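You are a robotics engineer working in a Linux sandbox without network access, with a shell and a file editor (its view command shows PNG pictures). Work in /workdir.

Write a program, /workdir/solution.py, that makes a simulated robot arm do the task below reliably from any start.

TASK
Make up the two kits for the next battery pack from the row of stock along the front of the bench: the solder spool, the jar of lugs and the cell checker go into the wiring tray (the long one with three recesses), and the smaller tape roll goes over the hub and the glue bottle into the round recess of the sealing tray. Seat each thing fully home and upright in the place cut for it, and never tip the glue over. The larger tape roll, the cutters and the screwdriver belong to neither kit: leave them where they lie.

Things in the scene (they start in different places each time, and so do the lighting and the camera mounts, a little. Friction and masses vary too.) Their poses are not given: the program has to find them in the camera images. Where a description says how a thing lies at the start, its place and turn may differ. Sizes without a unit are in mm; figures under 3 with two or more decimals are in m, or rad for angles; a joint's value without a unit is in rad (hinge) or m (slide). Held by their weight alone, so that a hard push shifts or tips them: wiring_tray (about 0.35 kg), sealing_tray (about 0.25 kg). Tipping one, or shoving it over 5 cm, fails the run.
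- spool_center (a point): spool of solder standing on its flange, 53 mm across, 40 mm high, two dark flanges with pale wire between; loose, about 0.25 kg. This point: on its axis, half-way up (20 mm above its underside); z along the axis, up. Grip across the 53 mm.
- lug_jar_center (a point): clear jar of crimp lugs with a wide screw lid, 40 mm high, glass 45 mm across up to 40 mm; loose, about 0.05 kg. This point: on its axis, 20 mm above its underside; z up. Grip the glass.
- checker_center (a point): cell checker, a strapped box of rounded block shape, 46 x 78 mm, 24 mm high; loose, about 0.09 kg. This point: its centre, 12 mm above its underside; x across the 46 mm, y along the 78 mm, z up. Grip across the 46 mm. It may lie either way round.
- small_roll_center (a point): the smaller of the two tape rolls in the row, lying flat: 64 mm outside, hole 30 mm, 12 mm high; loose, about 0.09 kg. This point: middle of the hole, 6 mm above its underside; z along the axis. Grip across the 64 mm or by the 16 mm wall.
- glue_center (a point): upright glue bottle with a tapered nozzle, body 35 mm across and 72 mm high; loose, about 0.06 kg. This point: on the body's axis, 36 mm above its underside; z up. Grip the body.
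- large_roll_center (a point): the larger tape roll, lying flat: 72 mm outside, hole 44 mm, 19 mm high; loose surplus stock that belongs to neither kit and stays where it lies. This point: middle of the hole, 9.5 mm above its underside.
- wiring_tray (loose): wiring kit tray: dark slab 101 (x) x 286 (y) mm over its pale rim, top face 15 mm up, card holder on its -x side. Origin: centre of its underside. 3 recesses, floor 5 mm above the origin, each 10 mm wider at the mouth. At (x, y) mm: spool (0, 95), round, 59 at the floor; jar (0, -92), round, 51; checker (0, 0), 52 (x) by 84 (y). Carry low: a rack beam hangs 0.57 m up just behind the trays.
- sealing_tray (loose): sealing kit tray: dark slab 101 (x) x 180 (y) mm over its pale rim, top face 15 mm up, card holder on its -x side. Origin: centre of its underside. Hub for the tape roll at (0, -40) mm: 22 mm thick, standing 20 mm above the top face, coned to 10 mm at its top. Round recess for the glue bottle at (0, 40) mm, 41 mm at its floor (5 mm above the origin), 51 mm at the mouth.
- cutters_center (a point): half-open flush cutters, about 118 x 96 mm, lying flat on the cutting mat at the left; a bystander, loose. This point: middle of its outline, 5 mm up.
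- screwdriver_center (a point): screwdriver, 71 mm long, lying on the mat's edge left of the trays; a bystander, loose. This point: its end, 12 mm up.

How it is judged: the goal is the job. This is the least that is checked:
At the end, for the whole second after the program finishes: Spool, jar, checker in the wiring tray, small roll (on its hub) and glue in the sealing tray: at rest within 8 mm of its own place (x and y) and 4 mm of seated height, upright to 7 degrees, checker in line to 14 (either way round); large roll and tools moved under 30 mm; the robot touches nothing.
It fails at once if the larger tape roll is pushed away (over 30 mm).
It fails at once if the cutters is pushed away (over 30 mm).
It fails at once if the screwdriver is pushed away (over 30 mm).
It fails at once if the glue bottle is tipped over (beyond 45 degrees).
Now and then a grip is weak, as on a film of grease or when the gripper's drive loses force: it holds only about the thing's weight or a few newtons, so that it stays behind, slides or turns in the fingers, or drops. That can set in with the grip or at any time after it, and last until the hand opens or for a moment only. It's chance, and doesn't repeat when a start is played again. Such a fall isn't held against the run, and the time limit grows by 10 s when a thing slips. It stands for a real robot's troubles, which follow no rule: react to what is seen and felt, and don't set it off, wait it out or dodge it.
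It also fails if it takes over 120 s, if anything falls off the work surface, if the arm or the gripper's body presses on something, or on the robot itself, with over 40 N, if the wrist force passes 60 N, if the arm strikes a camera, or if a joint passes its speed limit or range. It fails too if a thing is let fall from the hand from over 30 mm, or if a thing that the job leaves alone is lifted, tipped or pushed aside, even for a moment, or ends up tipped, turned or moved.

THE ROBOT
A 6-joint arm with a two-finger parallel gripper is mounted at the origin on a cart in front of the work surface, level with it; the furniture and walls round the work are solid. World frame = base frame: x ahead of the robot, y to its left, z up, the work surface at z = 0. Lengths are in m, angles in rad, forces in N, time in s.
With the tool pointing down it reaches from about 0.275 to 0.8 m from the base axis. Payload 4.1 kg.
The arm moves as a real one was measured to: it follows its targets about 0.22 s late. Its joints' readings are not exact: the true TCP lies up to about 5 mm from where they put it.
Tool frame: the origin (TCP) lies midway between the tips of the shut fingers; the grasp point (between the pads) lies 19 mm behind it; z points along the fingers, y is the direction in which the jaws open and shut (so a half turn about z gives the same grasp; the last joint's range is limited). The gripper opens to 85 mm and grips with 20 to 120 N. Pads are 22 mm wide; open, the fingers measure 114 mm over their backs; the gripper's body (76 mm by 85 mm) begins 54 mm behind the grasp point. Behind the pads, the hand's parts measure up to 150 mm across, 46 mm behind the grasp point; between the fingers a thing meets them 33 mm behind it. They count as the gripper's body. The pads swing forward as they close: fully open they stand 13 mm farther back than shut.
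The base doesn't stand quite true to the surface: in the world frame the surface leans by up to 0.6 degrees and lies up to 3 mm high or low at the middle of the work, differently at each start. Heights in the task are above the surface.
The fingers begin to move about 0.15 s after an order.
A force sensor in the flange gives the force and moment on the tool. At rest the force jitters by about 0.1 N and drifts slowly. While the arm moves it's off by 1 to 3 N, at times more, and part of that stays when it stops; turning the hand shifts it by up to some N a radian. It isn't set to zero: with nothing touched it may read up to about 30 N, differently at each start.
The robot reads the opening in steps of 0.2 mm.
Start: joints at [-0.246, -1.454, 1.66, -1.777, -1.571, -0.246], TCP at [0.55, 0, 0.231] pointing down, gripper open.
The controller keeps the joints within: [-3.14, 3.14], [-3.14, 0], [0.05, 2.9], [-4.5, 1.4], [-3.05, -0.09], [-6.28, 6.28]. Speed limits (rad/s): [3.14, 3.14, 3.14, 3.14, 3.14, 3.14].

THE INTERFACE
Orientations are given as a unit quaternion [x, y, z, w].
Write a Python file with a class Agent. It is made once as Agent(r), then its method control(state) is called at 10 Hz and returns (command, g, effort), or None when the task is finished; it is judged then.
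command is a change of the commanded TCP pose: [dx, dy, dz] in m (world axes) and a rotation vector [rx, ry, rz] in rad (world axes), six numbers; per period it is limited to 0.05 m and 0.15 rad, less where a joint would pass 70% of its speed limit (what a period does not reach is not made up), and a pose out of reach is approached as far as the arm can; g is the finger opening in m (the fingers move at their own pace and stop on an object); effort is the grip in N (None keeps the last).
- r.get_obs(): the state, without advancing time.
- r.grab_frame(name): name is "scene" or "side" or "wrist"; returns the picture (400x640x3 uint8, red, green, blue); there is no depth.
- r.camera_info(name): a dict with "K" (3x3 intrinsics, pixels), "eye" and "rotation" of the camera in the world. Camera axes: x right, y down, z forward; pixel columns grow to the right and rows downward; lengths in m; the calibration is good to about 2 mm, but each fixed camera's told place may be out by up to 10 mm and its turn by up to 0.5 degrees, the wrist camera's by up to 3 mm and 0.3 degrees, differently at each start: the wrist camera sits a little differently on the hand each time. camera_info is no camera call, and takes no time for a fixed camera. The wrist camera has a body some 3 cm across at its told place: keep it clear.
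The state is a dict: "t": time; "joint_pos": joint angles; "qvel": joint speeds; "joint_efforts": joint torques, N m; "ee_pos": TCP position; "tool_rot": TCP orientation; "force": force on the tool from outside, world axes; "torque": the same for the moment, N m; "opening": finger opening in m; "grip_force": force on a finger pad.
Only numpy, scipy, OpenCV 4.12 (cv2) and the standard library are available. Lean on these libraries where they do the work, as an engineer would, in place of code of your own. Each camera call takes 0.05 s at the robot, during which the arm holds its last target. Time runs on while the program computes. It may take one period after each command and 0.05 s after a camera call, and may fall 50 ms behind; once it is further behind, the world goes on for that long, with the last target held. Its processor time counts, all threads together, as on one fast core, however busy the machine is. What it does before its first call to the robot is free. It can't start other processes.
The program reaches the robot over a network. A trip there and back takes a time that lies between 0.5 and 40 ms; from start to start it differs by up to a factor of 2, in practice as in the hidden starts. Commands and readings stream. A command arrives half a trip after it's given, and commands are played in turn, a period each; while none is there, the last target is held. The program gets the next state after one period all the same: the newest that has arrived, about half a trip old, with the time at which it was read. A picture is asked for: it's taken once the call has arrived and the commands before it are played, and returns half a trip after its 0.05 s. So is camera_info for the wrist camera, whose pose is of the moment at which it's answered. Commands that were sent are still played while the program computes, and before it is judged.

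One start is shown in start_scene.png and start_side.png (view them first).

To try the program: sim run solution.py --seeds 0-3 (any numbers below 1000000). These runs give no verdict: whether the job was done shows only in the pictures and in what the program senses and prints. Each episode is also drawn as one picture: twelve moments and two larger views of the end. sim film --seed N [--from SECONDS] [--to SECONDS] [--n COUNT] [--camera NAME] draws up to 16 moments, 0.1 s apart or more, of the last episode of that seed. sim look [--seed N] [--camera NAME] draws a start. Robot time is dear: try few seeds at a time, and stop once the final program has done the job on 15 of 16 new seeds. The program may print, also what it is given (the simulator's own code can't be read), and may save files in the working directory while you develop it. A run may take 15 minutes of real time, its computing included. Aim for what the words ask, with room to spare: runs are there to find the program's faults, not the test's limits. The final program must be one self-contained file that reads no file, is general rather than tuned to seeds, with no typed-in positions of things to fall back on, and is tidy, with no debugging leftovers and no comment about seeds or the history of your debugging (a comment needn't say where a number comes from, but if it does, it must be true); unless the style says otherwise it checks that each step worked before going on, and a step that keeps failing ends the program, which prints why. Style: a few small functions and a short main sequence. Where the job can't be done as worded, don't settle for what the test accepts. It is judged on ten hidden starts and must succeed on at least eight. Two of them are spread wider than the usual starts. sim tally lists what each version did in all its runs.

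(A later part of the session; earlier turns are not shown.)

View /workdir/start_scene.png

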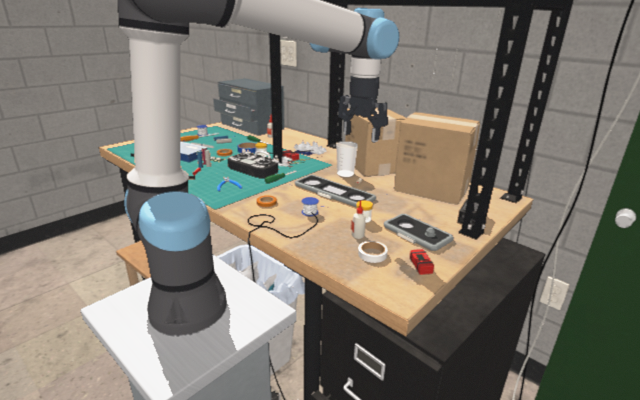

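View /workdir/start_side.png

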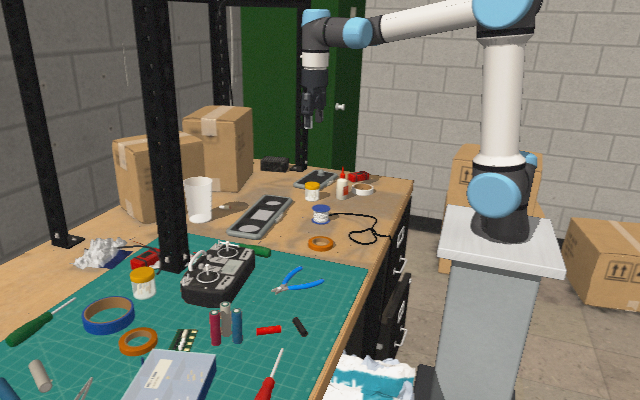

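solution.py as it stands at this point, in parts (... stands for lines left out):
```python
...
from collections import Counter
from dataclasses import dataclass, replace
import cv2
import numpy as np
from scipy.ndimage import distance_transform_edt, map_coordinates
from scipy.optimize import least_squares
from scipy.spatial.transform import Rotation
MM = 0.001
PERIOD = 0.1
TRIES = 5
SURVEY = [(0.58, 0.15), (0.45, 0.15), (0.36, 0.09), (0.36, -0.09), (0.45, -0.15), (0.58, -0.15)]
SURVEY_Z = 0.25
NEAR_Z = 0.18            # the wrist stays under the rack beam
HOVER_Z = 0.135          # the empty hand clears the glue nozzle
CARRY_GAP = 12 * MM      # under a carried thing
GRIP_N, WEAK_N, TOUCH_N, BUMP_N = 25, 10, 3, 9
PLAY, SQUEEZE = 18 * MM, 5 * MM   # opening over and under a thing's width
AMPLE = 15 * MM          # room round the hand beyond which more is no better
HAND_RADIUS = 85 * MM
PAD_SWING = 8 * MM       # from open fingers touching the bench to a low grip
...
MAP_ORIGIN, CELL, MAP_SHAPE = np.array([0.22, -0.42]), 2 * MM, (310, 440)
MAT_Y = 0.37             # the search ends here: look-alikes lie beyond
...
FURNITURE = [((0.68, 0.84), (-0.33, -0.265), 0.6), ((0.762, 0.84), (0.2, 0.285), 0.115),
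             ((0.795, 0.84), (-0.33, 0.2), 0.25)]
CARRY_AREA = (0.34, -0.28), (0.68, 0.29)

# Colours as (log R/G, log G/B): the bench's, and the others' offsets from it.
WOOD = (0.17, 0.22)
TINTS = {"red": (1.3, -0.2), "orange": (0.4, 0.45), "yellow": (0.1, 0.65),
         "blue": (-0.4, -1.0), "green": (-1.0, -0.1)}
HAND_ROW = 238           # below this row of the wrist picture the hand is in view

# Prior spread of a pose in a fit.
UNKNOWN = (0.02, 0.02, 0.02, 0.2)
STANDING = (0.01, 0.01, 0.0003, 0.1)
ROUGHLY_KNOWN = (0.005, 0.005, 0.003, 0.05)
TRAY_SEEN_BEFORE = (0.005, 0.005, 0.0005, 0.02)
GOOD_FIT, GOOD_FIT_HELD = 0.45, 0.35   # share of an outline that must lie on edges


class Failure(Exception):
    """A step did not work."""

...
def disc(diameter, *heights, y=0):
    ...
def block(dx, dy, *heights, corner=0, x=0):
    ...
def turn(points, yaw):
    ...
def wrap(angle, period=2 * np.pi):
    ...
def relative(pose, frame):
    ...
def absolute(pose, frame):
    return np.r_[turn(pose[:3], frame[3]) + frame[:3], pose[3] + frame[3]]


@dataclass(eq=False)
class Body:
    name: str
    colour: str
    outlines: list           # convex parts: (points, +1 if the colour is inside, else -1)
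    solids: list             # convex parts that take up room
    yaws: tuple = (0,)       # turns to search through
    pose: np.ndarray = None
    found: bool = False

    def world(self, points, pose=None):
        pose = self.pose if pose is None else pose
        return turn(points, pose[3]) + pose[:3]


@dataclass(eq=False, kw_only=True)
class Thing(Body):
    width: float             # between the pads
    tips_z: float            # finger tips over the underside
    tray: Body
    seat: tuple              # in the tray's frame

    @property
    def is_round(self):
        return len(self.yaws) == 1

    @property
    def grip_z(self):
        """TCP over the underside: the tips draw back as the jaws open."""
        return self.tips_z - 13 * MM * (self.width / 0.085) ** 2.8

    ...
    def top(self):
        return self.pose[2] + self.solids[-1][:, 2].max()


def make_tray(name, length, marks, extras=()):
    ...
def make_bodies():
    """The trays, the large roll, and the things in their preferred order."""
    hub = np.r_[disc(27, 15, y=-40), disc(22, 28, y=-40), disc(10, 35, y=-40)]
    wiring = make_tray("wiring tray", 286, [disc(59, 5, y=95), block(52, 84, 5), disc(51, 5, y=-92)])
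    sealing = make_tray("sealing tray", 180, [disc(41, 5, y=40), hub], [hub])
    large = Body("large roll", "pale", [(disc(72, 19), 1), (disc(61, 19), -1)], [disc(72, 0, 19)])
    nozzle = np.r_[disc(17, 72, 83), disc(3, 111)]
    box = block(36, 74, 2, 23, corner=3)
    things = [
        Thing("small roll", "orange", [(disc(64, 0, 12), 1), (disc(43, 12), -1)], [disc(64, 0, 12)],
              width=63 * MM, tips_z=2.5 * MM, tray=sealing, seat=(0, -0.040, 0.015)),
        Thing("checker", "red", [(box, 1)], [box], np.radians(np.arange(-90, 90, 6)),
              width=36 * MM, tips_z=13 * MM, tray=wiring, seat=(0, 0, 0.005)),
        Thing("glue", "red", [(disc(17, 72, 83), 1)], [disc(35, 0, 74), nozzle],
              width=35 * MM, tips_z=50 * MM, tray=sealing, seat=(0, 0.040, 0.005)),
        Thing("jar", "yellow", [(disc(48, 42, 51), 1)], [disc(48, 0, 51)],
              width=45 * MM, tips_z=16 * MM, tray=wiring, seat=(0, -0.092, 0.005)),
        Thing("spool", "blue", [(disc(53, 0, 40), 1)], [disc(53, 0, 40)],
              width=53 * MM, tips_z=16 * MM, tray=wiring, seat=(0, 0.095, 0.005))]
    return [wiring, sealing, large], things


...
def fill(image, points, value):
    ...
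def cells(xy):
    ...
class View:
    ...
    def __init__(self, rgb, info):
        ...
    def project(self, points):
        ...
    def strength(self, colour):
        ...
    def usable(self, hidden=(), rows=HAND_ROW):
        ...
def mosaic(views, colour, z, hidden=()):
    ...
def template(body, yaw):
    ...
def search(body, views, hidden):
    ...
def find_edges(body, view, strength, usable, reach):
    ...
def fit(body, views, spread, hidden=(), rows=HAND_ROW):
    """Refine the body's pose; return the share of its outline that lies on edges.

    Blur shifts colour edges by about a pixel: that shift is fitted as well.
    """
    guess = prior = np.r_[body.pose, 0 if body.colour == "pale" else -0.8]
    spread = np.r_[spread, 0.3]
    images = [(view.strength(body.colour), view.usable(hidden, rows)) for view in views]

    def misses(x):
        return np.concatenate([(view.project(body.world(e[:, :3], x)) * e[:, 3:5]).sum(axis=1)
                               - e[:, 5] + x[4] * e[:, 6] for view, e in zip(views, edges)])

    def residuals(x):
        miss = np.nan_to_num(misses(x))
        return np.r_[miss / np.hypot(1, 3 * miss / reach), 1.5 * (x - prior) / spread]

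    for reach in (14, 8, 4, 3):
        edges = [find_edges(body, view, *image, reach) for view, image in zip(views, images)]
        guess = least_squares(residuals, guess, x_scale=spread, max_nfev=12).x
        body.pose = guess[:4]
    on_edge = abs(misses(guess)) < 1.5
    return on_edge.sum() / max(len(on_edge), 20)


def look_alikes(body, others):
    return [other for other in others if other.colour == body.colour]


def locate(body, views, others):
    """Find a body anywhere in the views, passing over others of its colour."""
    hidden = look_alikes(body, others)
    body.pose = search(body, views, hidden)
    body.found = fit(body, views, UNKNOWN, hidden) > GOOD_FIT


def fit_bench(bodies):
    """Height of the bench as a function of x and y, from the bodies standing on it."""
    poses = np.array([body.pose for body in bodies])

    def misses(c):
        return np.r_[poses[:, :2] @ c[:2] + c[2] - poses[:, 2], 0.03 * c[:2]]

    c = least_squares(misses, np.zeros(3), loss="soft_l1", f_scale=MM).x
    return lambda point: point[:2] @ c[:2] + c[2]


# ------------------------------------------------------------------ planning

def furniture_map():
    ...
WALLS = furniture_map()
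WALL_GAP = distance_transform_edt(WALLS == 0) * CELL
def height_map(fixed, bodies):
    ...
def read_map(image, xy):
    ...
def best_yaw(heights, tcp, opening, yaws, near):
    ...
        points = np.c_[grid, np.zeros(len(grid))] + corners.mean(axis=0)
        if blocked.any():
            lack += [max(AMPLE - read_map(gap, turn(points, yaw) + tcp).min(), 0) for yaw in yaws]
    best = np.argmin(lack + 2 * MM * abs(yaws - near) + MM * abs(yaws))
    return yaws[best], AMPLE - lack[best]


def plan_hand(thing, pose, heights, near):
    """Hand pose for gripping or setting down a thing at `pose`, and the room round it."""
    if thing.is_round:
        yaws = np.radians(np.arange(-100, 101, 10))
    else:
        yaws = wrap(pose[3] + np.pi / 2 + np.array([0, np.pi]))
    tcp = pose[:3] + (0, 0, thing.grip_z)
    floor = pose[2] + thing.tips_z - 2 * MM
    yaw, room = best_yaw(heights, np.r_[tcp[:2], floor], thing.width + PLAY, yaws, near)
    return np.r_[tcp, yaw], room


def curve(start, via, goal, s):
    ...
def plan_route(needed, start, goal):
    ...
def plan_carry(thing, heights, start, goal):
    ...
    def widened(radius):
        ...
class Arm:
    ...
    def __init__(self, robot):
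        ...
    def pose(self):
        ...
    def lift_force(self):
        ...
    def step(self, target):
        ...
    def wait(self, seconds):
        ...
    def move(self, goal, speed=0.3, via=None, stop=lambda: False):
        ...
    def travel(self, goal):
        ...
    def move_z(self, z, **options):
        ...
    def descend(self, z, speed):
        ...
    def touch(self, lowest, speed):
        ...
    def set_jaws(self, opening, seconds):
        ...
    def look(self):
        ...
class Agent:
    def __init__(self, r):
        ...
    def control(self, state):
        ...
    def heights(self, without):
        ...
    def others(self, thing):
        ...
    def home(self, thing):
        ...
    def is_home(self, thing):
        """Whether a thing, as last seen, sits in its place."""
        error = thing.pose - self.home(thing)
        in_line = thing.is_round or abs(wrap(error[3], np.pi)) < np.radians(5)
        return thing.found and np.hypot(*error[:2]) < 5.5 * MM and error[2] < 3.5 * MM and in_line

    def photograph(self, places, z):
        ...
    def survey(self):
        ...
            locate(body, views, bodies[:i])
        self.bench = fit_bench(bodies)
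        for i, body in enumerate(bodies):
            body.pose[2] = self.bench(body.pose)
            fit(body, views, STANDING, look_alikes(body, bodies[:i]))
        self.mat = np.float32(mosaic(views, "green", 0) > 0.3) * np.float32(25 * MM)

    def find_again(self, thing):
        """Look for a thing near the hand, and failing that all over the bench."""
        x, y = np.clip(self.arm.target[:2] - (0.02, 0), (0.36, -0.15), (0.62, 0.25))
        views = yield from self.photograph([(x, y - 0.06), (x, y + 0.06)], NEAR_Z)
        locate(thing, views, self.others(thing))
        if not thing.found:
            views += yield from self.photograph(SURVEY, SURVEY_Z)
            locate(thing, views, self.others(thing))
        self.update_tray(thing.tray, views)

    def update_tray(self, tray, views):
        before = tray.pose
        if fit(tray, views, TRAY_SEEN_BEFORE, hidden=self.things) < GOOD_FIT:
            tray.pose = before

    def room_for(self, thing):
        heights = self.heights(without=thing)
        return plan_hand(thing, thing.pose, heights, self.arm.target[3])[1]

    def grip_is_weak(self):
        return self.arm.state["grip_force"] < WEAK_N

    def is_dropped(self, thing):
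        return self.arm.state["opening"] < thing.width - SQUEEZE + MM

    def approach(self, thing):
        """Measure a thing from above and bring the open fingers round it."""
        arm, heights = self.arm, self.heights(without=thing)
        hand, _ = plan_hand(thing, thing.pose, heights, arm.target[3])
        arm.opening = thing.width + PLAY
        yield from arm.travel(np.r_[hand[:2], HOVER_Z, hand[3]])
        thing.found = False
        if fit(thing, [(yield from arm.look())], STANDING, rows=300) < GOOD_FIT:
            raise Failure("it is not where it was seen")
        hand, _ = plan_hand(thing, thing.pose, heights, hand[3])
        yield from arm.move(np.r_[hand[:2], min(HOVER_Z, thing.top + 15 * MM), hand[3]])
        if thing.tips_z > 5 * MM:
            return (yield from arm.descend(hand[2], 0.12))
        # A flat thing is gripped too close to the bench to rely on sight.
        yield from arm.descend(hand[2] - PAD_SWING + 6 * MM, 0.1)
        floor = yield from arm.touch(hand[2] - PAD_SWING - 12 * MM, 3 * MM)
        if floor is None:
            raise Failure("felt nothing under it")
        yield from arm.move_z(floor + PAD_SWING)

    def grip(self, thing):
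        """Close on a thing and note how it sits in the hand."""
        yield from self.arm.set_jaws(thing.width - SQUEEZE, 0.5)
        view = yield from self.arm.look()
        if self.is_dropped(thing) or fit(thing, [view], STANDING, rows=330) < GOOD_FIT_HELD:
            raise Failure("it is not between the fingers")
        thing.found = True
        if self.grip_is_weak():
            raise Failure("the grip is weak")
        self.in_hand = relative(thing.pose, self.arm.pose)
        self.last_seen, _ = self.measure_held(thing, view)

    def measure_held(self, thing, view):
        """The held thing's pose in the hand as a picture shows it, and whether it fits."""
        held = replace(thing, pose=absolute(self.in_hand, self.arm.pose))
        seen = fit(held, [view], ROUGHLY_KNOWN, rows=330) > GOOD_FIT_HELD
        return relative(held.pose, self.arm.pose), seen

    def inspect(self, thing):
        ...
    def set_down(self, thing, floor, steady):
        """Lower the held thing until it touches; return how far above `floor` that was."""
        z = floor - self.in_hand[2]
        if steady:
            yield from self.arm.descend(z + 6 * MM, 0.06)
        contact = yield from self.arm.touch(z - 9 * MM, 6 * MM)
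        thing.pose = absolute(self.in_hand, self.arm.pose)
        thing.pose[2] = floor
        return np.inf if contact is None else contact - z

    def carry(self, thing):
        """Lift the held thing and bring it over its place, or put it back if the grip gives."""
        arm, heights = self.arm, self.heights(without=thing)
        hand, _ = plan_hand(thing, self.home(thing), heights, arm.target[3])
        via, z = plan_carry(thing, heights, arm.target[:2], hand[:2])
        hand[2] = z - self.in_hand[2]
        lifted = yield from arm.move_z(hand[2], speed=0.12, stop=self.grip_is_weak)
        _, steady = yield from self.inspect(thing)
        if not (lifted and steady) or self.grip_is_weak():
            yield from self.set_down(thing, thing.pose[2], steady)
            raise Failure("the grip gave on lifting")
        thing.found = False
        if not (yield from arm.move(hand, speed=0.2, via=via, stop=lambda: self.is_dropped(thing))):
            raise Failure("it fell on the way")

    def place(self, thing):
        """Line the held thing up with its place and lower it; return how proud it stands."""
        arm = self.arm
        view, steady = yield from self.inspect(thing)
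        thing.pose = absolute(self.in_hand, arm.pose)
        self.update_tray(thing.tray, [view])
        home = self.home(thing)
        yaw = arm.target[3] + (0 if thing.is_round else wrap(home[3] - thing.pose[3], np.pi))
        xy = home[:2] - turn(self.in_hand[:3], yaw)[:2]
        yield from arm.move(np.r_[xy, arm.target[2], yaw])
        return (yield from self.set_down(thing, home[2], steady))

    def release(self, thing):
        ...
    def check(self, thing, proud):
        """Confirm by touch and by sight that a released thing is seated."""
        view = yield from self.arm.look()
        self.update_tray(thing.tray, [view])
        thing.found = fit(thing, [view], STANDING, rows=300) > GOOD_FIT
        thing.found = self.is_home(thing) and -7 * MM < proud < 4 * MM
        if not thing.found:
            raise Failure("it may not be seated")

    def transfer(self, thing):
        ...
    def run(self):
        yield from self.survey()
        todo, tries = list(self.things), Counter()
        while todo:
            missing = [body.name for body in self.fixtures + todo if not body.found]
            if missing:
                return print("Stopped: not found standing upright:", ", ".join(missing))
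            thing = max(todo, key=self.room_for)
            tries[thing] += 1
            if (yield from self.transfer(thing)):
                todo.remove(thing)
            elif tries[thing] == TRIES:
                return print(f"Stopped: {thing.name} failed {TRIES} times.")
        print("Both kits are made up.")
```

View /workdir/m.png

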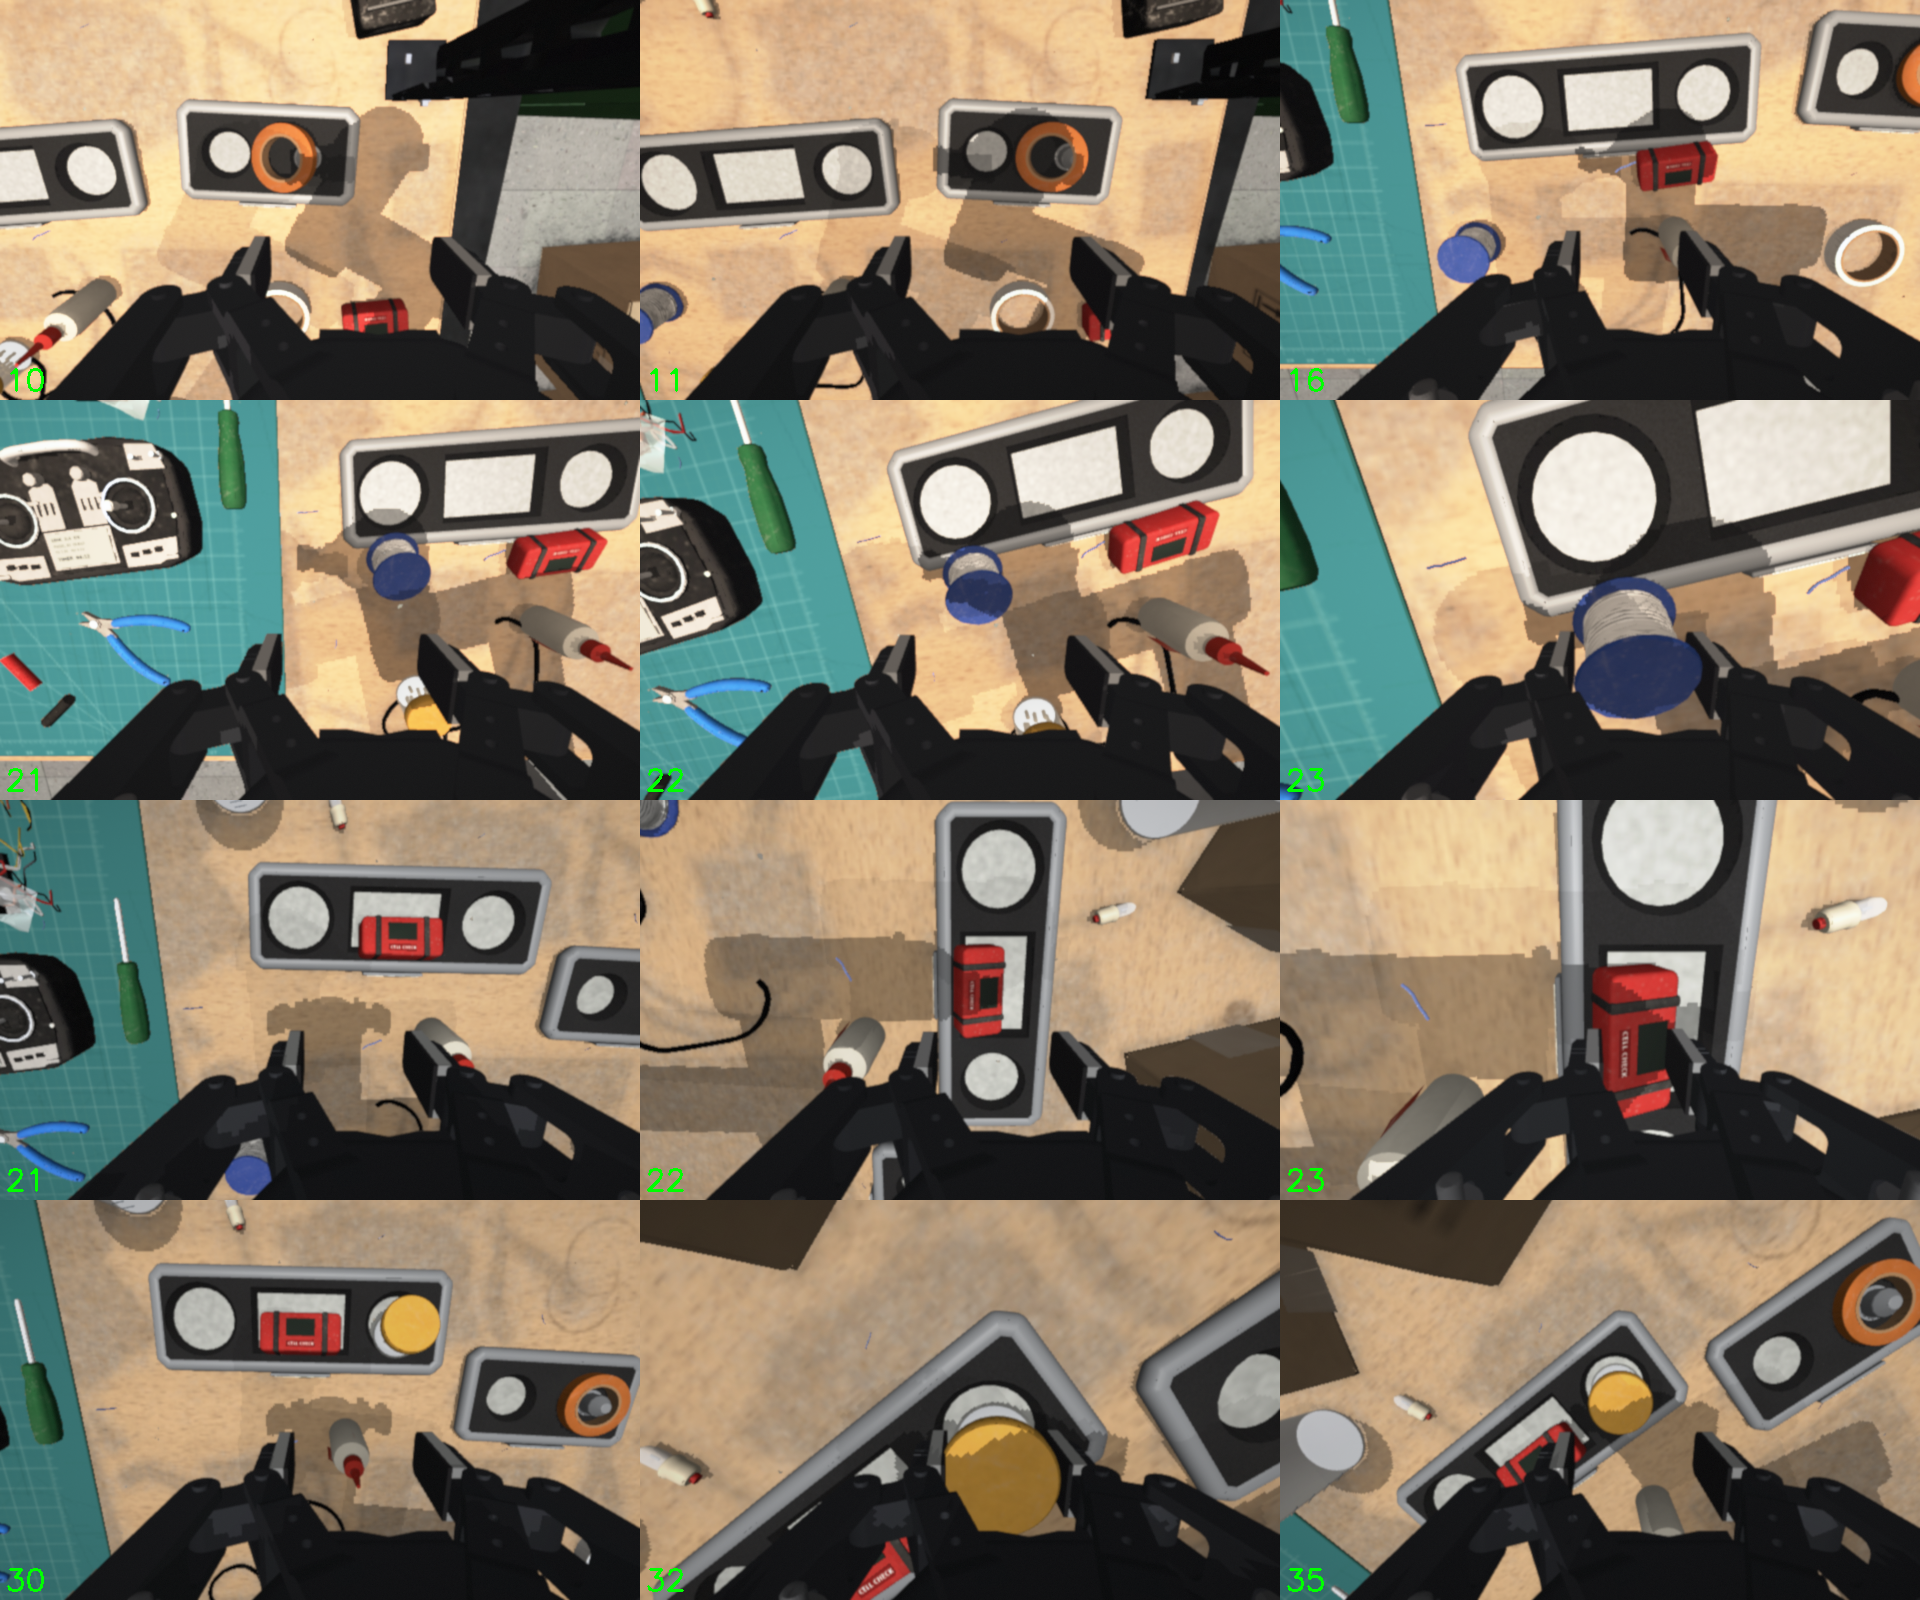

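```bash
cd /workdir; python3 - <<'E'
s=open('solution.py').read()
def rep(a,b,n=1):
    global s
    assert a in s,a
    s=s.replace(a,b)
def between(a,b,new):
    global s
    i=s.index(a); j=s.index(b,i) if b else len(s); s=s[:i]+new+s[j:]
between("# Prior spread","GOOD_FIT,","""# How far a fit may take a pose: x, y, z, yaw, tilt.
UPRIGHT = (0.02, 0.02, 0.02, 0.2, 1e-4)
ANYHOW = (0.02, 0.02, 0.02, 0.2, 0.3)
STANDING = (0.01, 0.01, 0.0003, 0.1, 1e-4)
LEANING = (0.01, 0.01, 0.002, 0.1, 0.1)
HELD = (0.005, 0.005, 0.003, 0.05, 1e-4)
TRAY_AGAIN = (0.005, 0.005, 0.0005, 0.02, 1e-4)
""")
rep("TRAY_SEEN_BEFORE","TRAY_AGAIN"); rep("ROUGHLY_KNOWN","HELD")
between("    found: bool = False","@dataclass(eq=False, kw_only",'''    tilt: tuple = (0, 0)     # about its own x and y
    found: bool = False

    def world(self, points):
        return Rotation.from_euler("xyz", (*self.tilt, self.pose[3])).apply(points) + self.pose[:3]


''')
rep('''    @property
    def grip_z''','''    @property
    def is_flat(self):
        return self.tips_z < 5 * MM

    @property
    def lean(self):
        return np.hypot(*self.tilt)

    @property
    def grip_z''')
rep("return self.pose[2] + self.solids[-1][:, 2].max()","return self.world(self.solids[-1])[:, 2].max()")
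between("    guess = prior =","    on_edge =",'''    guess = prior = np.r_[body.pose, body.tilt, 0 if body.colour == "pale" else -0.8]
    spread = np.r_[spread, spread[-1], 0.3]
    images = [(view.strength(body.colour), view.usable(hidden, rows)) for view in views]

    def misses(x):
        body.pose, body.tilt = x[:4].copy(), x[4:6].copy()
        return np.concatenate([(view.project(body.world(e[:, :3])) * e[:, 3:5]).sum(axis=1)
                               - e[:, 5] + x[6] * e[:, 6] for view, e in zip(views, edges)])

    def residuals(x):
        miss = np.nan_to_num(misses(x))
        return np.r_[miss / np.hypot(1, 3 * miss / reach), 1.5 * (x - prior) / spread]

    for reach in (14, 14, 8, 4, 3):
        edges = [find_edges(body, view, *image, reach) for view, image in zip(views, images)]
        guess = least_squares(residuals, guess, x_scale=spread, max_nfev=12, ftol=1e-4).x
        on_edge = abs(misses(guess)) < 1.5
''')
rep("    on_edge = abs(misses(guess)) < 1.5\n    return","    return") if False else None
s=s.replace("        on_edge = abs(misses(guess)) < 1.5\n    on_edge = abs(misses(guess)) < 1.5\n","        on_edge = abs(misses(guess)) < 1.5\n")
between("def locate(","def fit_bench",'''def locate(body, views, others):
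    """Find an upright body anywhere in the views, passing over others of its colour."""
    hidden = look_alikes(body, others)
    body.pose, body.tilt = search(body, views, hidden), (0, 0)
    body.found = fit(body, views, UPRIGHT, hidden) > GOOD_FIT


def locate_fallen(thing, views, others):
    """Find a thing that may have come to rest leaning on an edge."""
    locate(thing, views, others)
    leaning = replace(thing)
    if fit(leaning, views, ANYHOW, look_alikes(thing, others)) > GOOD_FIT and leaning.lean > np.radians(6):
        thing.pose, thing.tilt, thing.found = leaning.pose, leaning.tilt, leaning.lean < np.radians(45)


''')
rep("locate(thing, views, self.others(thing))","locate_fallen(thing, views, self.others(thing))")
between("def plan_hand","def curve",'''def plan_hand(thing, heights, near):
    """Hand pose for gripping a thing, and the room round the hand."""
    yaws = np.radians(np.arange(-100, 101, 10))
    if not thing.is_round:
        yaws = wrap(thing.pose[3] + np.array([-0.5, 0.5]) * np.pi)
    elif thing.lean > ASKEW and not thing.is_flat:
        # Jaws that shut along the lean stand the thing up.
        x, y, _ = thing.world((0, 0, 1)) - thing.pose[:3]
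        yaws = wrap(np.arctan2(x, -y) + np.radians([-15, 0, 15]), np.pi)
    deeper = thing.lean * thing.width / 4
    x, y, _ = thing.world((0, 0, thing.tips_z + 8 * MM))
    z = thing.pose[2] - deeper
    yaw, room = best_yaw(heights, (x, y, z + thing.tips_z - 2 * MM), thing.width + PLAY, yaws, near)
    return np.array([x, y, z + thing.grip_z, yaw]), room


''')
rep("AMPLE = ","ASKEW = np.radians(4)\nAMPLE = ")
rep("plan_hand(thing, thing.pose, heights,","plan_hand(thing, heights,")
rep("plan_hand(thing, self.home(thing), heights,","plan_hand(replace(thing, pose=self.home(thing), tilt=(0, 0)), heights,")
rep("if fit(thing, [(yield from arm.look())], STANDING, rows=300) < GOOD_FIT:","view = yield from arm.look()\n        if fit(thing, [view], LEANING if thing.lean > ASKEW else STANDING, rows=300) < GOOD_FIT:")
rep("if thing.tips_z > 5 * MM:","if not thing.is_flat:")
rep("hand[2] - PAD_SWING - 12 * MM","hand[2] - PAD_SWING - 18 * MM")
rep('''        if self.is_dropped(thing) or fit(thing, [view], STANDING, rows=330) < GOOD_FIT_HELD:
''','''        spread = LEANING if thing.lean > ASKEW else STANDING
        if thing.lean > ASKEW and not thing.is_flat:
            thing.pose[:2], thing.tilt = self.arm.pose[:2], (0, 0)
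        if self.is_dropped(thing) or fit(thing, [view], spread, rows=330) < GOOD_FIT_HELD:
''')
rep("        if steady:\n            yield from self.arm.descend","        if steady and thing.lean < ASKEW:\n            yield from self.arm.descend")
rep("        thing.pose[2] = floor\n","        thing.pose[2], thing.tilt = floor, (0, 0)\n")
rep('''        in_line = thing.is_round or abs(wrap(error[3], np.pi)) < np.radians(5)
        return thing.found and np.hypot(*error[:2]) < 5.5 * MM and error[2] < 3.5 * MM and in_line''','''        in_line = thing.is_round or abs(wrap(error[3], np.pi)) < np.radians(5)
        seated = np.hypot(*error[:2]) < 5.5 * MM and error[2] < 3.5 * MM and thing.lean < ASKEW
        return thing.found and seated and in_line''')
rep("max(todo, key=self.room_for)","max(todo, key=lambda t: (tries[t] > 0, self.room_for(t)))")
open('solution.py','w').write(s)
d=open('dbg.txt').read()
d=d.replace("'q %.2f'%q,","'q %.2f'%q,'tilt %.0f'%(np.hypot(*body.tilt)*57.3),")
open('dbg.txt','w').write(d)
E
cat > off2.py <<'E'
import pickle,solution as S
from solution import *
np.set_printoptions(suppress=True,precision=1,linewidth=200)
_f=S.fit
def f2(b,*a,**k): q=_f(b,*a,**k); print('   ',b.name,b.pose*[1e3,1e3,1e3,57.3],np.degrees(b.tilt),'%.2f'%q); return q
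S.fit=f2
for id,cases in[(1799222871715348710,[(0,10),(1,15),(4,20),(4,24),(4,36)]),(1799223070391065264,[(0,10),(1,20),(1,24),(3,29),(3,36),(0,36),(1,36)])]:
    o=pickle.load(open('data/r/%d.pkl'%id,'rb'))
    for t,k in cases:
        th=make_bodies()[1][t]; V=[View(x[1],x[2]) for x in o[k:k+2]]; print(k); locate_fallen(th,V,[])
        if (t,k) in[(4,20),(1,20),(3,29)]: f2(th,[View(*o[k+2][1:3])],LEANING,rows=300); f2(th,[View(*o[k+3][1:3])],LEANING,rows=330)
E
python3 off2.py
```

```text
10
    small roll [ 628.4 -161.7   29.7    0.2] [-0.  0.] 0.78
    small roll [ 627.6 -164.4   30.1   -1.9] [-23.2   7.3] 0.99
15
    checker [543.   67.1   9.7   8.2] [ 0. -0.] 0.83
    checker [546.6  67.5   7.9   8.7] [ -0.5 -23.4] 0.96
20
    spool [528.3 222.    5.4   1.9] [ 0. -0.] 0.56
    spool [539.6 222.7  10.4   0.3] [  1.1 -22.3] 0.93
    spool [539.4 222.8  10.3   0.1] [  1.4 -20.6] 0.90
    spool [539.8 222.6  10.1  -0.3] [  1.8 -20.5] 0.80
24
    spool [527.9 221.8   5.   -0.9] [ 0. -0.] 0.58
    spool [539.4 222.4  10.3  -1.5] [  1.6 -21.8] 0.96
36
    spool [526.  222.    4.6  -0.7] [ 0. -0.] 0.58
    spool [536.1 222.5   8.9  -1.7] [  1.2 -18.7] 0.97
10
    small roll [ 502.9 -203.3    4.9    1.2] [0. 0.] 1.00
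    small roll [ 502.7 -203.2    5.2    2.3] [0.4 1.4] 1.00
20
    checker [657.5  95.8  19.   -1.3] [ 0. -0.] 0.78
    checker [657.8  95.6  18.4  -1.5] [-0.6 -2.6] 0.82
    checker [655.4  94.7  18.8  -1.6] [-1.5 11.4] 0.91
    checker [656.9  94.6  16.8  -0.7] [ 0.2 19.3] 0.55
24
    checker [662.4  95.7  18.5  -1.3] [ 0. -0.] 0.81
    checker [662.7  95.4  17.9  -1.3] [-2.4 -2.7] 0.86
29
    jar [671.1   4.   15.4  -1.9] [0. 0.] 0.95
    jar [670.9  10.9  16.7  -3.3] [8.6 1. ] 0.96
    jar [673.9   9.8  16.6  -3.5] [ 7.7 -3.6] 1.00
    jar [671.2   8.7  16.2  -4.1] [5.3 0.2] 0.73
36
    jar [666.7   4.6  11.5   6.7] [0. 0.] 0.90
    jar [668.9  12.8  13.9   7.8] [10.  -3.8] 0.97
36
    small roll [ 590.3 -198.8   18.1   -1.4] [-0.  0.] 0.95
    small roll [ 590.  -199.1   17.7   -2.4] [-0.  1.] 0.93
36
    checker [661.2  96.2  16.1  -1.5] [-0. -0.] 0.79
    checker [661.5  98.5  14.3  -2.9] [ 7.7 -1.5] 0.82
```

```bash
cd /workdir; cat > off3.py <<'E'
import pickle,sys,solution as S
from solution import *
np.set_printoptions(suppress=True,precision=1,linewidth=200)
runs={1799222632409399266:{'checker':(11,515.5,183.2,1.4,-69.8),'glue':(16,557.6,-129.8,.9,0),'jar':(21,388.1,-251.2,1,0),'spool':(26,550.1,266.3,1.5,0)},
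1799222632513516270:{'checker':(11,451.7,131.7,-.4,19.2),'glue':(16,373.7,-260.8,-2.9,0),'jar':(21,429.3,-16.8,-1.3,0),'spool':(26,401.7,211.6,-.7,0)},
1799222632495996598:{'checker':(30,511.1,73.7,-.3,79.9),'glue':(15,425.7,-184.5,-4.1,0),'jar':(20,388.7,175.1,-1.5,0),'spool':(25,514.8,-10.5,-1,0)},
1799222632642358412:{'checker':(6,452.5,67.9,1.7,-66.1),'glue':(16,548,78.1,2.2,0),'jar':(21,353.4,-309,.7,0),'spool':(26,526.3,223.2,2.3,0)}}
D={i:pickle.load(open('data/r/%d.pkl'%i,'rb')) for i in runs}
def test(name,outl=None):
    print(name)
    for i,r in runs.items():
        k,*p=r[name]; s=''
        for kk in(k,k+1):
            th=[t for t in make_bodies()[1] if t.name==name][0]; th.pose=np.array(p)/[1e3,1e3,1e3,57.3]
            if outl is not None: th.outlines=outl
            v=View(*D[i][kk][1:3]); q0=fit(th,[v],STANDING,rows=330); p0=th.pose.copy(); q=fit(th,[v],LEANING,rows=330)
            s+='  q %.2f %.2f tilt %4.1f d %s'%(q0,q,th.lean*57.3,(th.pose-p0)[:3]*1e3)
        print(s)
for n in('checker','glue','spool','jar'): test(n)
test('jar',[(disc(48,40,51),1)]);test('jar',[(disc(48,44,51),1)])
test('glue',[(np.r_[disc(17,72,83)],1),(np.r_[disc(8,84),disc(3,111)],1)])
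E
python3 off3.py
```

```text
checker
  q 0.93 0.93 tilt  2.8 d [-0.6  0.2 -0.8]  q 0.83 0.83 tilt  1.3 d [ 0.1 -0.4 -0.2]
  q 0.94 0.95 tilt  1.1 d [-0.4 -0.1 -0.1]  q 0.84 0.83 tilt  1.4 d [ 0.1  0.2 -0.3]
  q 0.92 0.90 tilt  1.0 d [0.2 0.2 0.5]  q 0.81 0.80 tilt  0.9 d [ 0.  -0.2 -0. ]
  q 0.93 0.93 tilt  2.0 d [-0.4  0.1 -0.7]  q 0.75 0.78 tilt  2.6 d [ 0.4 -0.7 -0.4]
glue
  q 0.93 0.93 tilt  0.6 d [-0.8  0.  -0. ]  q 0.90 0.90 tilt  1.2 d [-0.  -1.9 -0.4]
  q 0.97 0.97 tilt  1.0 d [-0.4  1.4 -0.3]  q 0.90 0.92 tilt  0.2 d [-0.2  0.6 -0.7]
  q 0.97 0.97 tilt  0.1 d [-0.2  0.1 -0. ]  q 0.90 0.90 tilt  0.4 d [-0.5 -0.2  0.1]
  q 0.93 0.93 tilt  0.8 d [ 0.2 -1.1 -0.2]  q 0.90 0.90 tilt  1.7 d [ 0.3 -3.  -1.2]
spool
  q 1.00 1.00 tilt  0.5 d [-0.2 -0.2 -0.4]  q 0.91 0.92 tilt  2.8 d [-0.8 -0.6 -0.3]
  q 1.00 1.00 tilt  0.6 d [0.1 0.1 0.4]  q 0.82 0.90 tilt  2.9 d [0.1 0.1 1.1]
  q 1.00 1.00 tilt  0.5 d [ 0.1 -0.1  0.6]  q 0.84 0.88 tilt  2.6 d [-0.3 -0.1  0.6]
  q 1.00 1.00 tilt  0.9 d [-0.1 -0.3 -0.2]  q 0.59 0.70 tilt  3.1 d [ 0.  -0.4 -0.8]
jar
  q 1.00 1.00 tilt  2.6 d [-0.5  1.8 -0.2]  q 0.82 0.83 tilt  0.6 d [-0.3 -0.5 -0.2]
  q 1.00 1.00 tilt  3.1 d [ 0.8 -2.1 -0.5]  q 0.73 0.75 tilt  0.2 d [-0.5  0.5 -1.1]
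  q 1.00 1.00 tilt  4.8 d [ 3.4  0.5 -0.2]  q 0.77 0.72 tilt  1.6 d [ 0.7  0.2 -0.8]
  q 1.00 1.00 tilt  2.2 d [-1.4  1.   0.3]  q 0.73 0.75 tilt  3.1 d [0.8 2.9 1.4]
jar
  q 1.00 1.00 tilt  4.0 d [-0.8  2.6 -0.5]  q 0.74 0.82 tilt  2.5 d [-1.9  0.2  0. ]
  q 1.00 1.00 tilt  4.3 d [ 0.9 -2.7 -0.8]  q 0.80 0.75 tilt  1.9 d [ 0.8 -0.1 -1.4]
  q 0.95 0.98 tilt  5.9 d [ 3.7  0.6 -0.7]  q 0.71 0.74 tilt  3.1 d [ 0.5  1.6 -1.1]
  q 1.00 1.00 tilt  2.5 d [-1.4  1.3 -0.1]  q 0.70 0.74 tilt  4.7 d [0.  4.3 1.5]
jar
  q 1.00 1.00 tilt  1.1 d [-0.1  0.8 -0. ]  q 0.79 0.81 tilt  2.0 d [ 0.1 -1.7  0.1]
  q 1.00 1.00 tilt  1.7 d [ 0.7 -1.  -0.2]  q 0.71 0.74 tilt  2.1 d [-0.6  2.1 -1. ]
  q 1.00 1.00 tilt  3.5 d [2.5 0.8 0.1]  q 0.69 0.71 tilt  1.7 d [-0.2 -1.7 -1.2]
  q 1.00 1.00 tilt  1.4 d [-1.1  0.4  0.5]  q 0.71 0.59 tilt 12.4 d [ 9.1  5.8 -0.9]
glue
  q 0.67 0.67 tilt  1.3 d [-0.2 -1.8  0. ]  q 0.71 0.72 tilt  2.6 d [ 0.5 -3.7 -0.3]
  q 0.71 0.71 tilt  1.6 d [-0.3  2.3 -0.3]  q 0.71 0.72 tilt  3.3 d [-1.2  4.6 -0.3]
  q 0.73 0.71 tilt  1.2 d [-1.6 -0.2  0. ]  q 0.72 0.71 tilt  0.7 d [1.  0.2 0. ]
  q 0.68 0.67 tilt  1.8 d [ 0.4 -2.5 -0.2]  q 0.69 0.70 tilt  4.9 d [ 0.4 -7.1 -0.8]
```

```bash
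cd /workdir; python3 - <<'E'
s=open('solution.py').read()
def rep(a,b,n=1):
    global s
    assert a in s,a
    s=s.replace(a,b)
def between(a,b,new):
    global s
    i=s.index(a); j=s.index(b,i) if b else len(s); s=s[:i]+new+s[j:]
between("def locate_fallen","def fit_bench","")
rep("disc(48, 42, 51)","disc(48, 43, 51)")
rep("    seat: tuple              # in the tray's frame\n","    seat: tuple              # in the tray's frame\n    askew: bool = False      # resting on something other than bench or seat\n")
rep("ASKEW = np.radians(4)\n","")
rep("elif thing.lean > ASKEW and","elif thing.lean > np.radians(6) and")
rep("thing.lean > ASKEW","thing.askew"); rep(" and thing.lean < ASKEW:"," and not thing.askew:"); rep("and thing.lean < ASKEW","and not thing.askew")
rep("thing.pose[2], thing.tilt = floor, (0, 0)","thing.pose[2] = floor")
rep("        self.update_tray(thing.tray, [view])\n        thing.found = fit","        self.update_tray(thing.tray, [view])\n        thing.tilt, thing.askew = (0, 0), False\n        thing.found = fit")
rep('''    body.found = fit(body, views, UPRIGHT, hidden) > GOOD_FIT
''','''    quality = fit(body, views, UPRIGHT, hidden)
    body.found = quality > GOOD_FIT
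    return quality
''')
between("    def find_again","    def update_tray",'''    def find_again(self, thing):
        """Look for a thing near the hand, and failing that all over the bench."""
        x, y = np.clip(self.arm.target[:2] - (0.02, 0), (0.38, -0.14), (0.6, 0.25))
        views = yield from self.photograph([(x - 0.03, y - 0.05), (x + 0.03, y + 0.05)], NEAR_Z)
        self.update_tray(thing.tray, views)
        self.locate_fallen(thing, views)
        if not thing.found:
            views += yield from self.photograph(SURVEY, SURVEY_Z)
            self.locate_fallen(thing, views)

    def locate_fallen(self, thing, views):
        """Find a thing that may have come to rest leaning on an edge."""
        others, thing.askew = self.others(thing), False
        quality = locate(thing, views, others)
        on_bench = abs(thing.pose[2] - self.bench(thing.pose)) < 3 * MM
        if quality < 0.7 or not (on_bench or self.is_home(thing)):
            quality = fit(thing, views, ANYHOW, look_alikes(thing, others))
            plausible = -6 * MM < thing.pose[2] - self.bench(thing.pose) < 60 * MM
            thing.askew, thing.found = True, quality > GOOD_FIT and plausible and thing.lean < 0.7

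''')
open('solution.py','w').write(s)
E
(cat solution.py dbg.txt mess.txt; echo "WHICH={'spool':(-.057,0,0),'small roll':(0,.02,0)}") > devA.py
(cat solution.py dbg.txt mess.txt; echo "WHICH={'jar':(-.052,0,0),'checker':(-.018,0,0)}") > devB.py
sim run devA.py --seeds 5 & sim run devB.py --seeds 7 > b.log; wait; cat b.log
```

```text
seed 5: stopped at 120.01 s: out of time (120.01 s, 3.62 s of it while the program computed)
  peaks (forces smoothed over 0.04 s; joint_speed as a share of its limit): {'wrist_N': 19.38, 'joint_speed': 0.35}
  printed:
    9.3 PICK small roll room 15.0
      13.2 fit small roll [ 367.6 -222.1   -4.9    2.7] d [-1.4  0.1  0.1  0.1] q 1.00 tilt 0 #7
      17.4 fit small roll [ 367.7 -223.2   -4.6    2.6] d [ 0.1 -1.1  0.3 -0.1] q 0.87 tilt 0 #8
      17.4 fit small roll [ 368.6 -222.9   -2.8    2.6] d [ 0.9  0.3  1.8 -0. ] q 1.00 tilt 0 #8
      carry via [506.5 -92.9] z 47
      18.9 fit small roll [ 368.6 -222.9   48.2    2.7] d [0.9 0.3 1.7 0.1] q 1.00 tilt 0 #9
    small roll: TEST misplace
      30.0 fit sealing tray [652.9  75.3  -0.  -10.2] d [ 0.3 -0.5  0.3  0. ] q 0.94 tilt 0 #11
      30.0 fit small roll [649.9  56.3  26.2   2.5] d [-0.1  0.3 26.2  2.5] q 0.75 tilt 0 #11
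      30.0 fit small roll [649.   54.1  27.9   0.4] d [-0.9 -2.2  1.7 -2.1] q 0.95 tilt 23 #11
    30.0 PICK small roll room -6.0
      32.6 fit small roll [649.6  56.3  30.9   1.3] d [0.7 2.2 3.  0.8] q 1.00 tilt 22 #12
      40.6 fit small roll [650.6  56.9  29.    0.4] d [ 1.   0.6 -1.9 -0.8] q 0.84 tilt 23 #13
      40.6 fit small roll [650.6  56.9  28.9   0.5] d [ 0.  -0.  -0.1  0.1] q 0.84 tilt 23 #13
      carry via [648.4  48. ] z 47
      41.8 fit small roll [650.5  56.9  46.8  -0. ] d [-0.   0.  -0.1 -0.5] q 0.84 tilt 23 #14
      43.0 fit small roll [644.9  33.1  46.9 -10. ] d [-0.   0.1  0.  -0.4] q 0.84 tilt 23 #15
      43.0 fit sealing tray [653.   76.4   0.9 -10.3] d [ 0.1  1.1  0.9 -0. ] q 0.99 tilt 0 #15
      47.0 set_down steady True proud 13.5 in_hand [ -3.1  -0.2  14.8 -79.6] yaw 70
      49.1 fit sealing tray [653.3  77.1   1.1 -10. ] d [0.3 0.7 0.3 0.2] q 0.97 tilt 0 #16
      49.1 fit small roll [647.7  32.1  14.2 -10. ] d [ 1.7 -4.9  0.1 -0.4] q 0.95 tilt 0 #16
    small roll: it may not be seated
      53.7 fit sealing tray [653.3  75.5   0.8 -10.1] d [-0.1 -1.6 -0.3 -0. ] q 1.00 tilt 0 #18
      53.7 fit small roll [647.3  30.7  15.4  -0.1] d [ 1.3  0.7 15.4 -0.1] q 1.00 tilt 0 #18
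      53.7 fit small roll [647.5  31.2  16.   -1.1] d [ 0.2  0.5  0.7 -1. ] q 0.99 tilt 5 #18
    53.7 PICK small roll room -51.0
      55.9 fit small roll [647.9  31.9  18.    0. ] d [0.4 0.6 2.  1.1] q 1.00 tilt 3 #19
      61.5 fit small roll [648.4  31.   16.1   1. ] d [ 0.5 -0.8 -1.9  1. ] q 0.96 tilt 2 #20
      61.5 fit small roll [648.4  31.   16.    1.2] d [-0.  -0.  -0.   0.2] q 0.96 tilt 2 #20
      carry via [647.2  33.8] z 48
      62.7 fit small roll [648.3  31.   47.4   1.4] d [-0.1 -0.  -0.3  0.4] q 0.96 tilt 2 #21
      64.2 fit small roll [646.5  35.8  47.5  21.1] d [-0.1 -0.  -0.2  0.1] q 0.97 tilt 2 #22
      64.2 fit sealing tray [653.9  75.8   1.1 -10. ] d [0.7 0.3 0.3 0. ] q 1.00 tilt 0 #22
      70.3 set_down steady True proud 1.8 in_hand [ 0.1 -0.5  2.6 -9. ] yaw 30
      72.5 fit sealing tray [654.2  75.9   1.2 -10. ] d [0.3 0.1 0.1 0. ] q 0.98 tilt 0 #23
      72.5 fit small roll [645.8  35.9  14.3  20.6] d [-1.5 -0.5  0.2 -0.4] q 1.00 tilt 0 #23
    72.5 PICK spool room 15.0
      74.5 fit spool [461.3 128.9  -1.7  -3.9] d [ 1.2  0.2  0.  -0.3] q 0.99 tilt 0 #24
      76.9 fit spool [461.9 128.3  -1.7  -4.3] d [ 0.5 -0.6 -0.  -0.4] q 0.57 tilt 0 #25
      76.9 fit spool [461.8 128.2  -2.   -4.2] d [-0.1 -0.1 -0.3  0. ] q 0.57 tilt 0 #25
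      carry via [475.7  56. ] z 24
      78.2 fit spool [461.6 128.2  24.1  -4.3] d [ 0.1 -0.   0.  -0. ] q 0.58 tilt 0 #26
    spool: TEST misplace
      86.9 fit wiring tray [ 486.1 -111.6   -2.7   -3.1] d [ 0.5  0.   0.  -0.3] q 0.98 tilt 0 #28
      86.9 fit spool [422.1 -15.8  -0.9   0.7] d [ 4.1  0.2 -0.9  0.7] q 0.50 tilt 0 #28
      86.9 fit spool [436.4 -16.9   8.6   2.2] d [14.3 -1.1  9.5  1.5] q 0.93 tilt 26 #28
    86.9 PICK spool room 15.0
      89.8 fit spool [436.8 -15.3   8.9   2.3] d [0.4 1.5 0.3 0.1] q 0.97 tilt 27 #29
      92.3 fit spool [434.5 -16.3   9.2   2.1] d [ 8.4 -1.4  0.3 -0.2] q 0.46 tilt 18 #30
      92.3 fit spool [434.6 -16.5   9.4   2.2] d [ 0.1 -0.1  0.2  0.1] q 0.43 tilt 18 #30
      carry via [458.6 -15.8] z 24
      93.4 fit spool [434.  -16.4  23.6   2.4] d [-0.1 -0.2 -0.5  0.3] q 0.42 tilt 18 #31
      94.8 fit spool [498.  -18.9  21.   -0.5] d [-1.3 -0.4 -3.4  0.1] q 0.43 tilt 18 #32
      94.8 fit wiring tray [ 481.8 -113.9   -2.7   -2.8] d [-4.3 -2.3  0.   0.3] q 0.09 tilt 0 #32
      96.0 set_down steady False proud 15.4 in_hand [  0.5  -7.2  -9.7 -70.6] yaw 70
      98.1 fit wiring tray [ 477.3 -113.7   -2.7   -2.4] d [-8.8 -2.1  0.   0.7] q 0.23 tilt 0 #33
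      98.1 fit spool [488.7 -20.5   2.5  -0.9] d [-2.3 -3.8  0.  -0.3] q 0.57 tilt 0 #33
    spool: it may not be seated
      102.8 fit wiring tray [ 501.6 -119.    -2.7  -13.5] d [ 15.5  -7.4   0.  -10.4] q 0.99 tilt 0 #35
      102.8 fit spool [488.3 -16.6  13.2   1. ] d [ 0.3 -0.6 13.2  1. ] q 0.90 tilt 0 #35
      102.8 fit spool [486.2 -16.4  12.8   2.8] d [-2.1  0.1 -0.5  1.8] q 0.95 tilt 3 #35
    102.8 PICK spool room 15.0
      104.3 fit spool [486.1 -15.6  13.1   2.7] d [-0.1  0.9  0.3 -0. ] q 1.00 tilt 5 #36
      106.6 fit spool [486.6 -16.8  14.8   0.9] d [-1.2  0.2  1.7 -1.9] q 0.73 tilt 6 #37
      106.6 fit spool [486.7 -16.8  15.    1.1] d [0.1 0.  0.3 0.3] q 0.71 tilt 6 #37
      carry via [505.7 -21.7] z 24
      107.6 fit spool [486.3 -16.6  24.2   1.1] d [0.1 0.  0.1 0.3] q 0.72 tilt 6 #38
      108.8 fit spool [521.8 -26.9  23.3   1.5] d [-0.5 -0.5 -0.8  0.6] q 0.69 tilt 6 #39
      108.8 fit wiring tray [ 501.8 -120.    -2.4  -13.3] d [ 0.2 -0.9  0.2  0.2] q 0.99 tilt 0 #39
      112.6 set_down steady True proud 3.1 in_hand [ -1.2   0.2 -10.1   0.9] yaw 0
      114.8 fit wiring tray [ 501.4 -119.7   -2.3  -13.4] d [-0.4  0.3  0.1 -0. ] q 0.94 tilt 0 #40
      114.8 fit spool [523.2 -28.5   2.7   1.2] d [-0.5 -1.   0.1  0.3] q 0.97 tilt 0 #40
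    114.8 PICK glue room 15.0
      117.0 fit glue [580.3 238.1  -0.1   3.7] d [ 1.1 -0.8 -0.  -0.1] q 0.93 tilt 0 #41
    saved 1799223407149893173
      119.4 fit glue [580.8 236.9  -0.1   4.2] d [ 0.5 -1.1 -0.   0.5] q 0.90 tilt 0 #42
      119.4 fit glue [580.6 236.9  -0.5   4.3] d [-0.2 -0.1 -0.4  0.1] q 0.90 tilt 0 #42
      carry via [650.7 146.7] z 28
seed 5 drawn, picture: /workdir/pics/film_21_5.png
1 run
seed 7: ran (83.73 s, 3.1 s of it while the program computed)
  peaks (forces smoothed over 0.04 s; joint_speed as a share of its limit): {'wrist_N': 15.54, 'joint_speed': 0.33}
  printed:
    9.5 PICK checker room 15.0
      13.4 fit checker [ 463.3 -138.7    0.4  -47.2] d [-1.5 -2.3 -0.   0.7] q 0.93 tilt 0 #7
      15.7 fit checker [ 463.  -138.1    0.4  -47.2] d [-0.3  0.7 -0.1  0. ] q 0.82 tilt 0 #8
      15.7 fit checker [ 462.9 -138.2   -0.   -47.2] d [-0.1 -0.2 -0.4 -0. ] q 0.82 tilt 0 #8
      carry via [ 487.6 -122.8] z 40
      17.1 fit checker [ 462.8 -138.    39.3  -47.2] d [-0.1  0.  -0.5 -0.1] q 0.82 tilt 0 #9
    checker: TEST misplace
      30.4 fit wiring tray [692.7 -47.8   4.1  -3.2] d [ 0.9 -0.8  0.2  0.1] q 0.85 tilt 0 #11
      30.4 fit checker [675.9 -42.8  15.8  -3.2] d [-0.1  1.2 15.8 -3.2] q 0.60 tilt 0 #11
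      30.4 fit checker [672.6 -42.2  12.6  -3.6] d [-3.3  0.6 -3.2 -0.4] q 0.78 tilt 13 #11
    30.4 PICK checker room -6.0
      33.8 fit checker [672.9 -46.4  13.8  -3.3] d [ 0.3 -4.2  1.2  0.3] q 0.92 tilt 16 #12
      36.0 fit checker [675.7 -45.8  13.8  -2.8] d [-3.2  0.7  0.   0.6] q 0.61 tilt 9 #13
      36.0 fit checker [675.7 -45.8  13.9  -2.7] d [0.  0.  0.1 0.1] q 0.60 tilt 9 #13
      carry via [655.7 -47.1] z 40
      37.2 fit checker [675.6 -45.8  39.6  -2.8] d [ 0.1  0.  -0.3 -0. ] q 0.61 tilt 9 #14
      38.5 fit checker [689.6 -47.1  40.1  -3.3] d [ 0.1 -0.   0.1 -0.6] q 0.59 tilt 9 #15
      38.5 fit wiring tray [693.  -50.6   5.1  -3.4] d [ 0.3 -2.9  1.  -0.1] q 0.98 tilt 0 #15
      43.5 set_down steady True proud 4.8 in_hand [  0.5   3.2  -9.6 -89.4] yaw 86
      45.7 fit wiring tray [692.8 -50.9   5.4  -3.3] d [-0.1 -0.2  0.4  0. ] q 0.99 tilt 0 #16
      45.7 fit checker [693.3 -51.3   9.2  -3.7] d [ 0.2 -0.6  0.  -0.3] q 0.92 tilt 0 #16
    checker: it may not be seated
      50.8 fit wiring tray [692.7 -47.7   4.7  -3.3] d [-0.1  3.1 -0.7  0.1] q 0.85 tilt 0 #18
      50.8 fit checker [692.9 -47.4  12.1  -3.8] d [ 0.9  0.6 12.1  2.2] q 0.76 tilt 0 #18
    50.8 PICK jar room 15.0
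      53.9 fit jar [345.6 273.3   1.3  -2.9] d [ 2.9 -1.3 -0.  -0.6] q 1.00 tilt 0 #19
      56.4 fit jar [346.5 273.4   1.4  -3. ] d [ 0.9  0.1  0.1 -0.1] q 0.81 tilt 0 #20
      56.4 fit jar [346.8 273.5   2.   -2.9] d [0.3 0.1 0.6 0.2] q 0.82 tilt 0 #20
      carry via [546.5 306.8] z 47
      57.9 fit jar [346.5 273.4  47.4  -2.9] d [0.2 0.1 0.3 0.1] q 0.81 tilt 0 #21
    jar: TEST misplace
      72.5 fit wiring tray [691.7 -48.1   4.9  -3.2] d [-1.  -0.4  0.2  0. ] q 0.87 tilt 0 #23
      72.5 fit jar [ 581.1 -133.2    4.1    0.1] d [19.1 -1.2  4.1  0.1] q 0.16 tilt 0 #23
      72.5 fit jar [ 581.4 -132.5   -2.9   -2.7] d [ 0.3  0.7 -7.  -2.7] q 0.17 tilt 3 #23
      82.2 fit jar [ 548.1 -123.8   -2.8   -2.2] d [-13.9   2.2  -2.8  -2.2] q 0.12 tilt 0 #29
      82.2 fit jar [ 607.9 -137.1   13.1   -4.4] d [ 59.9 -13.2  15.9  -2.2] q 0.41 tilt 79 #29
    Stopped: not found standing upright: jar
    saved 1799223407139691285
seed 7 drawn, picture: /workdir/pics/film_20_7.png
1 run
```

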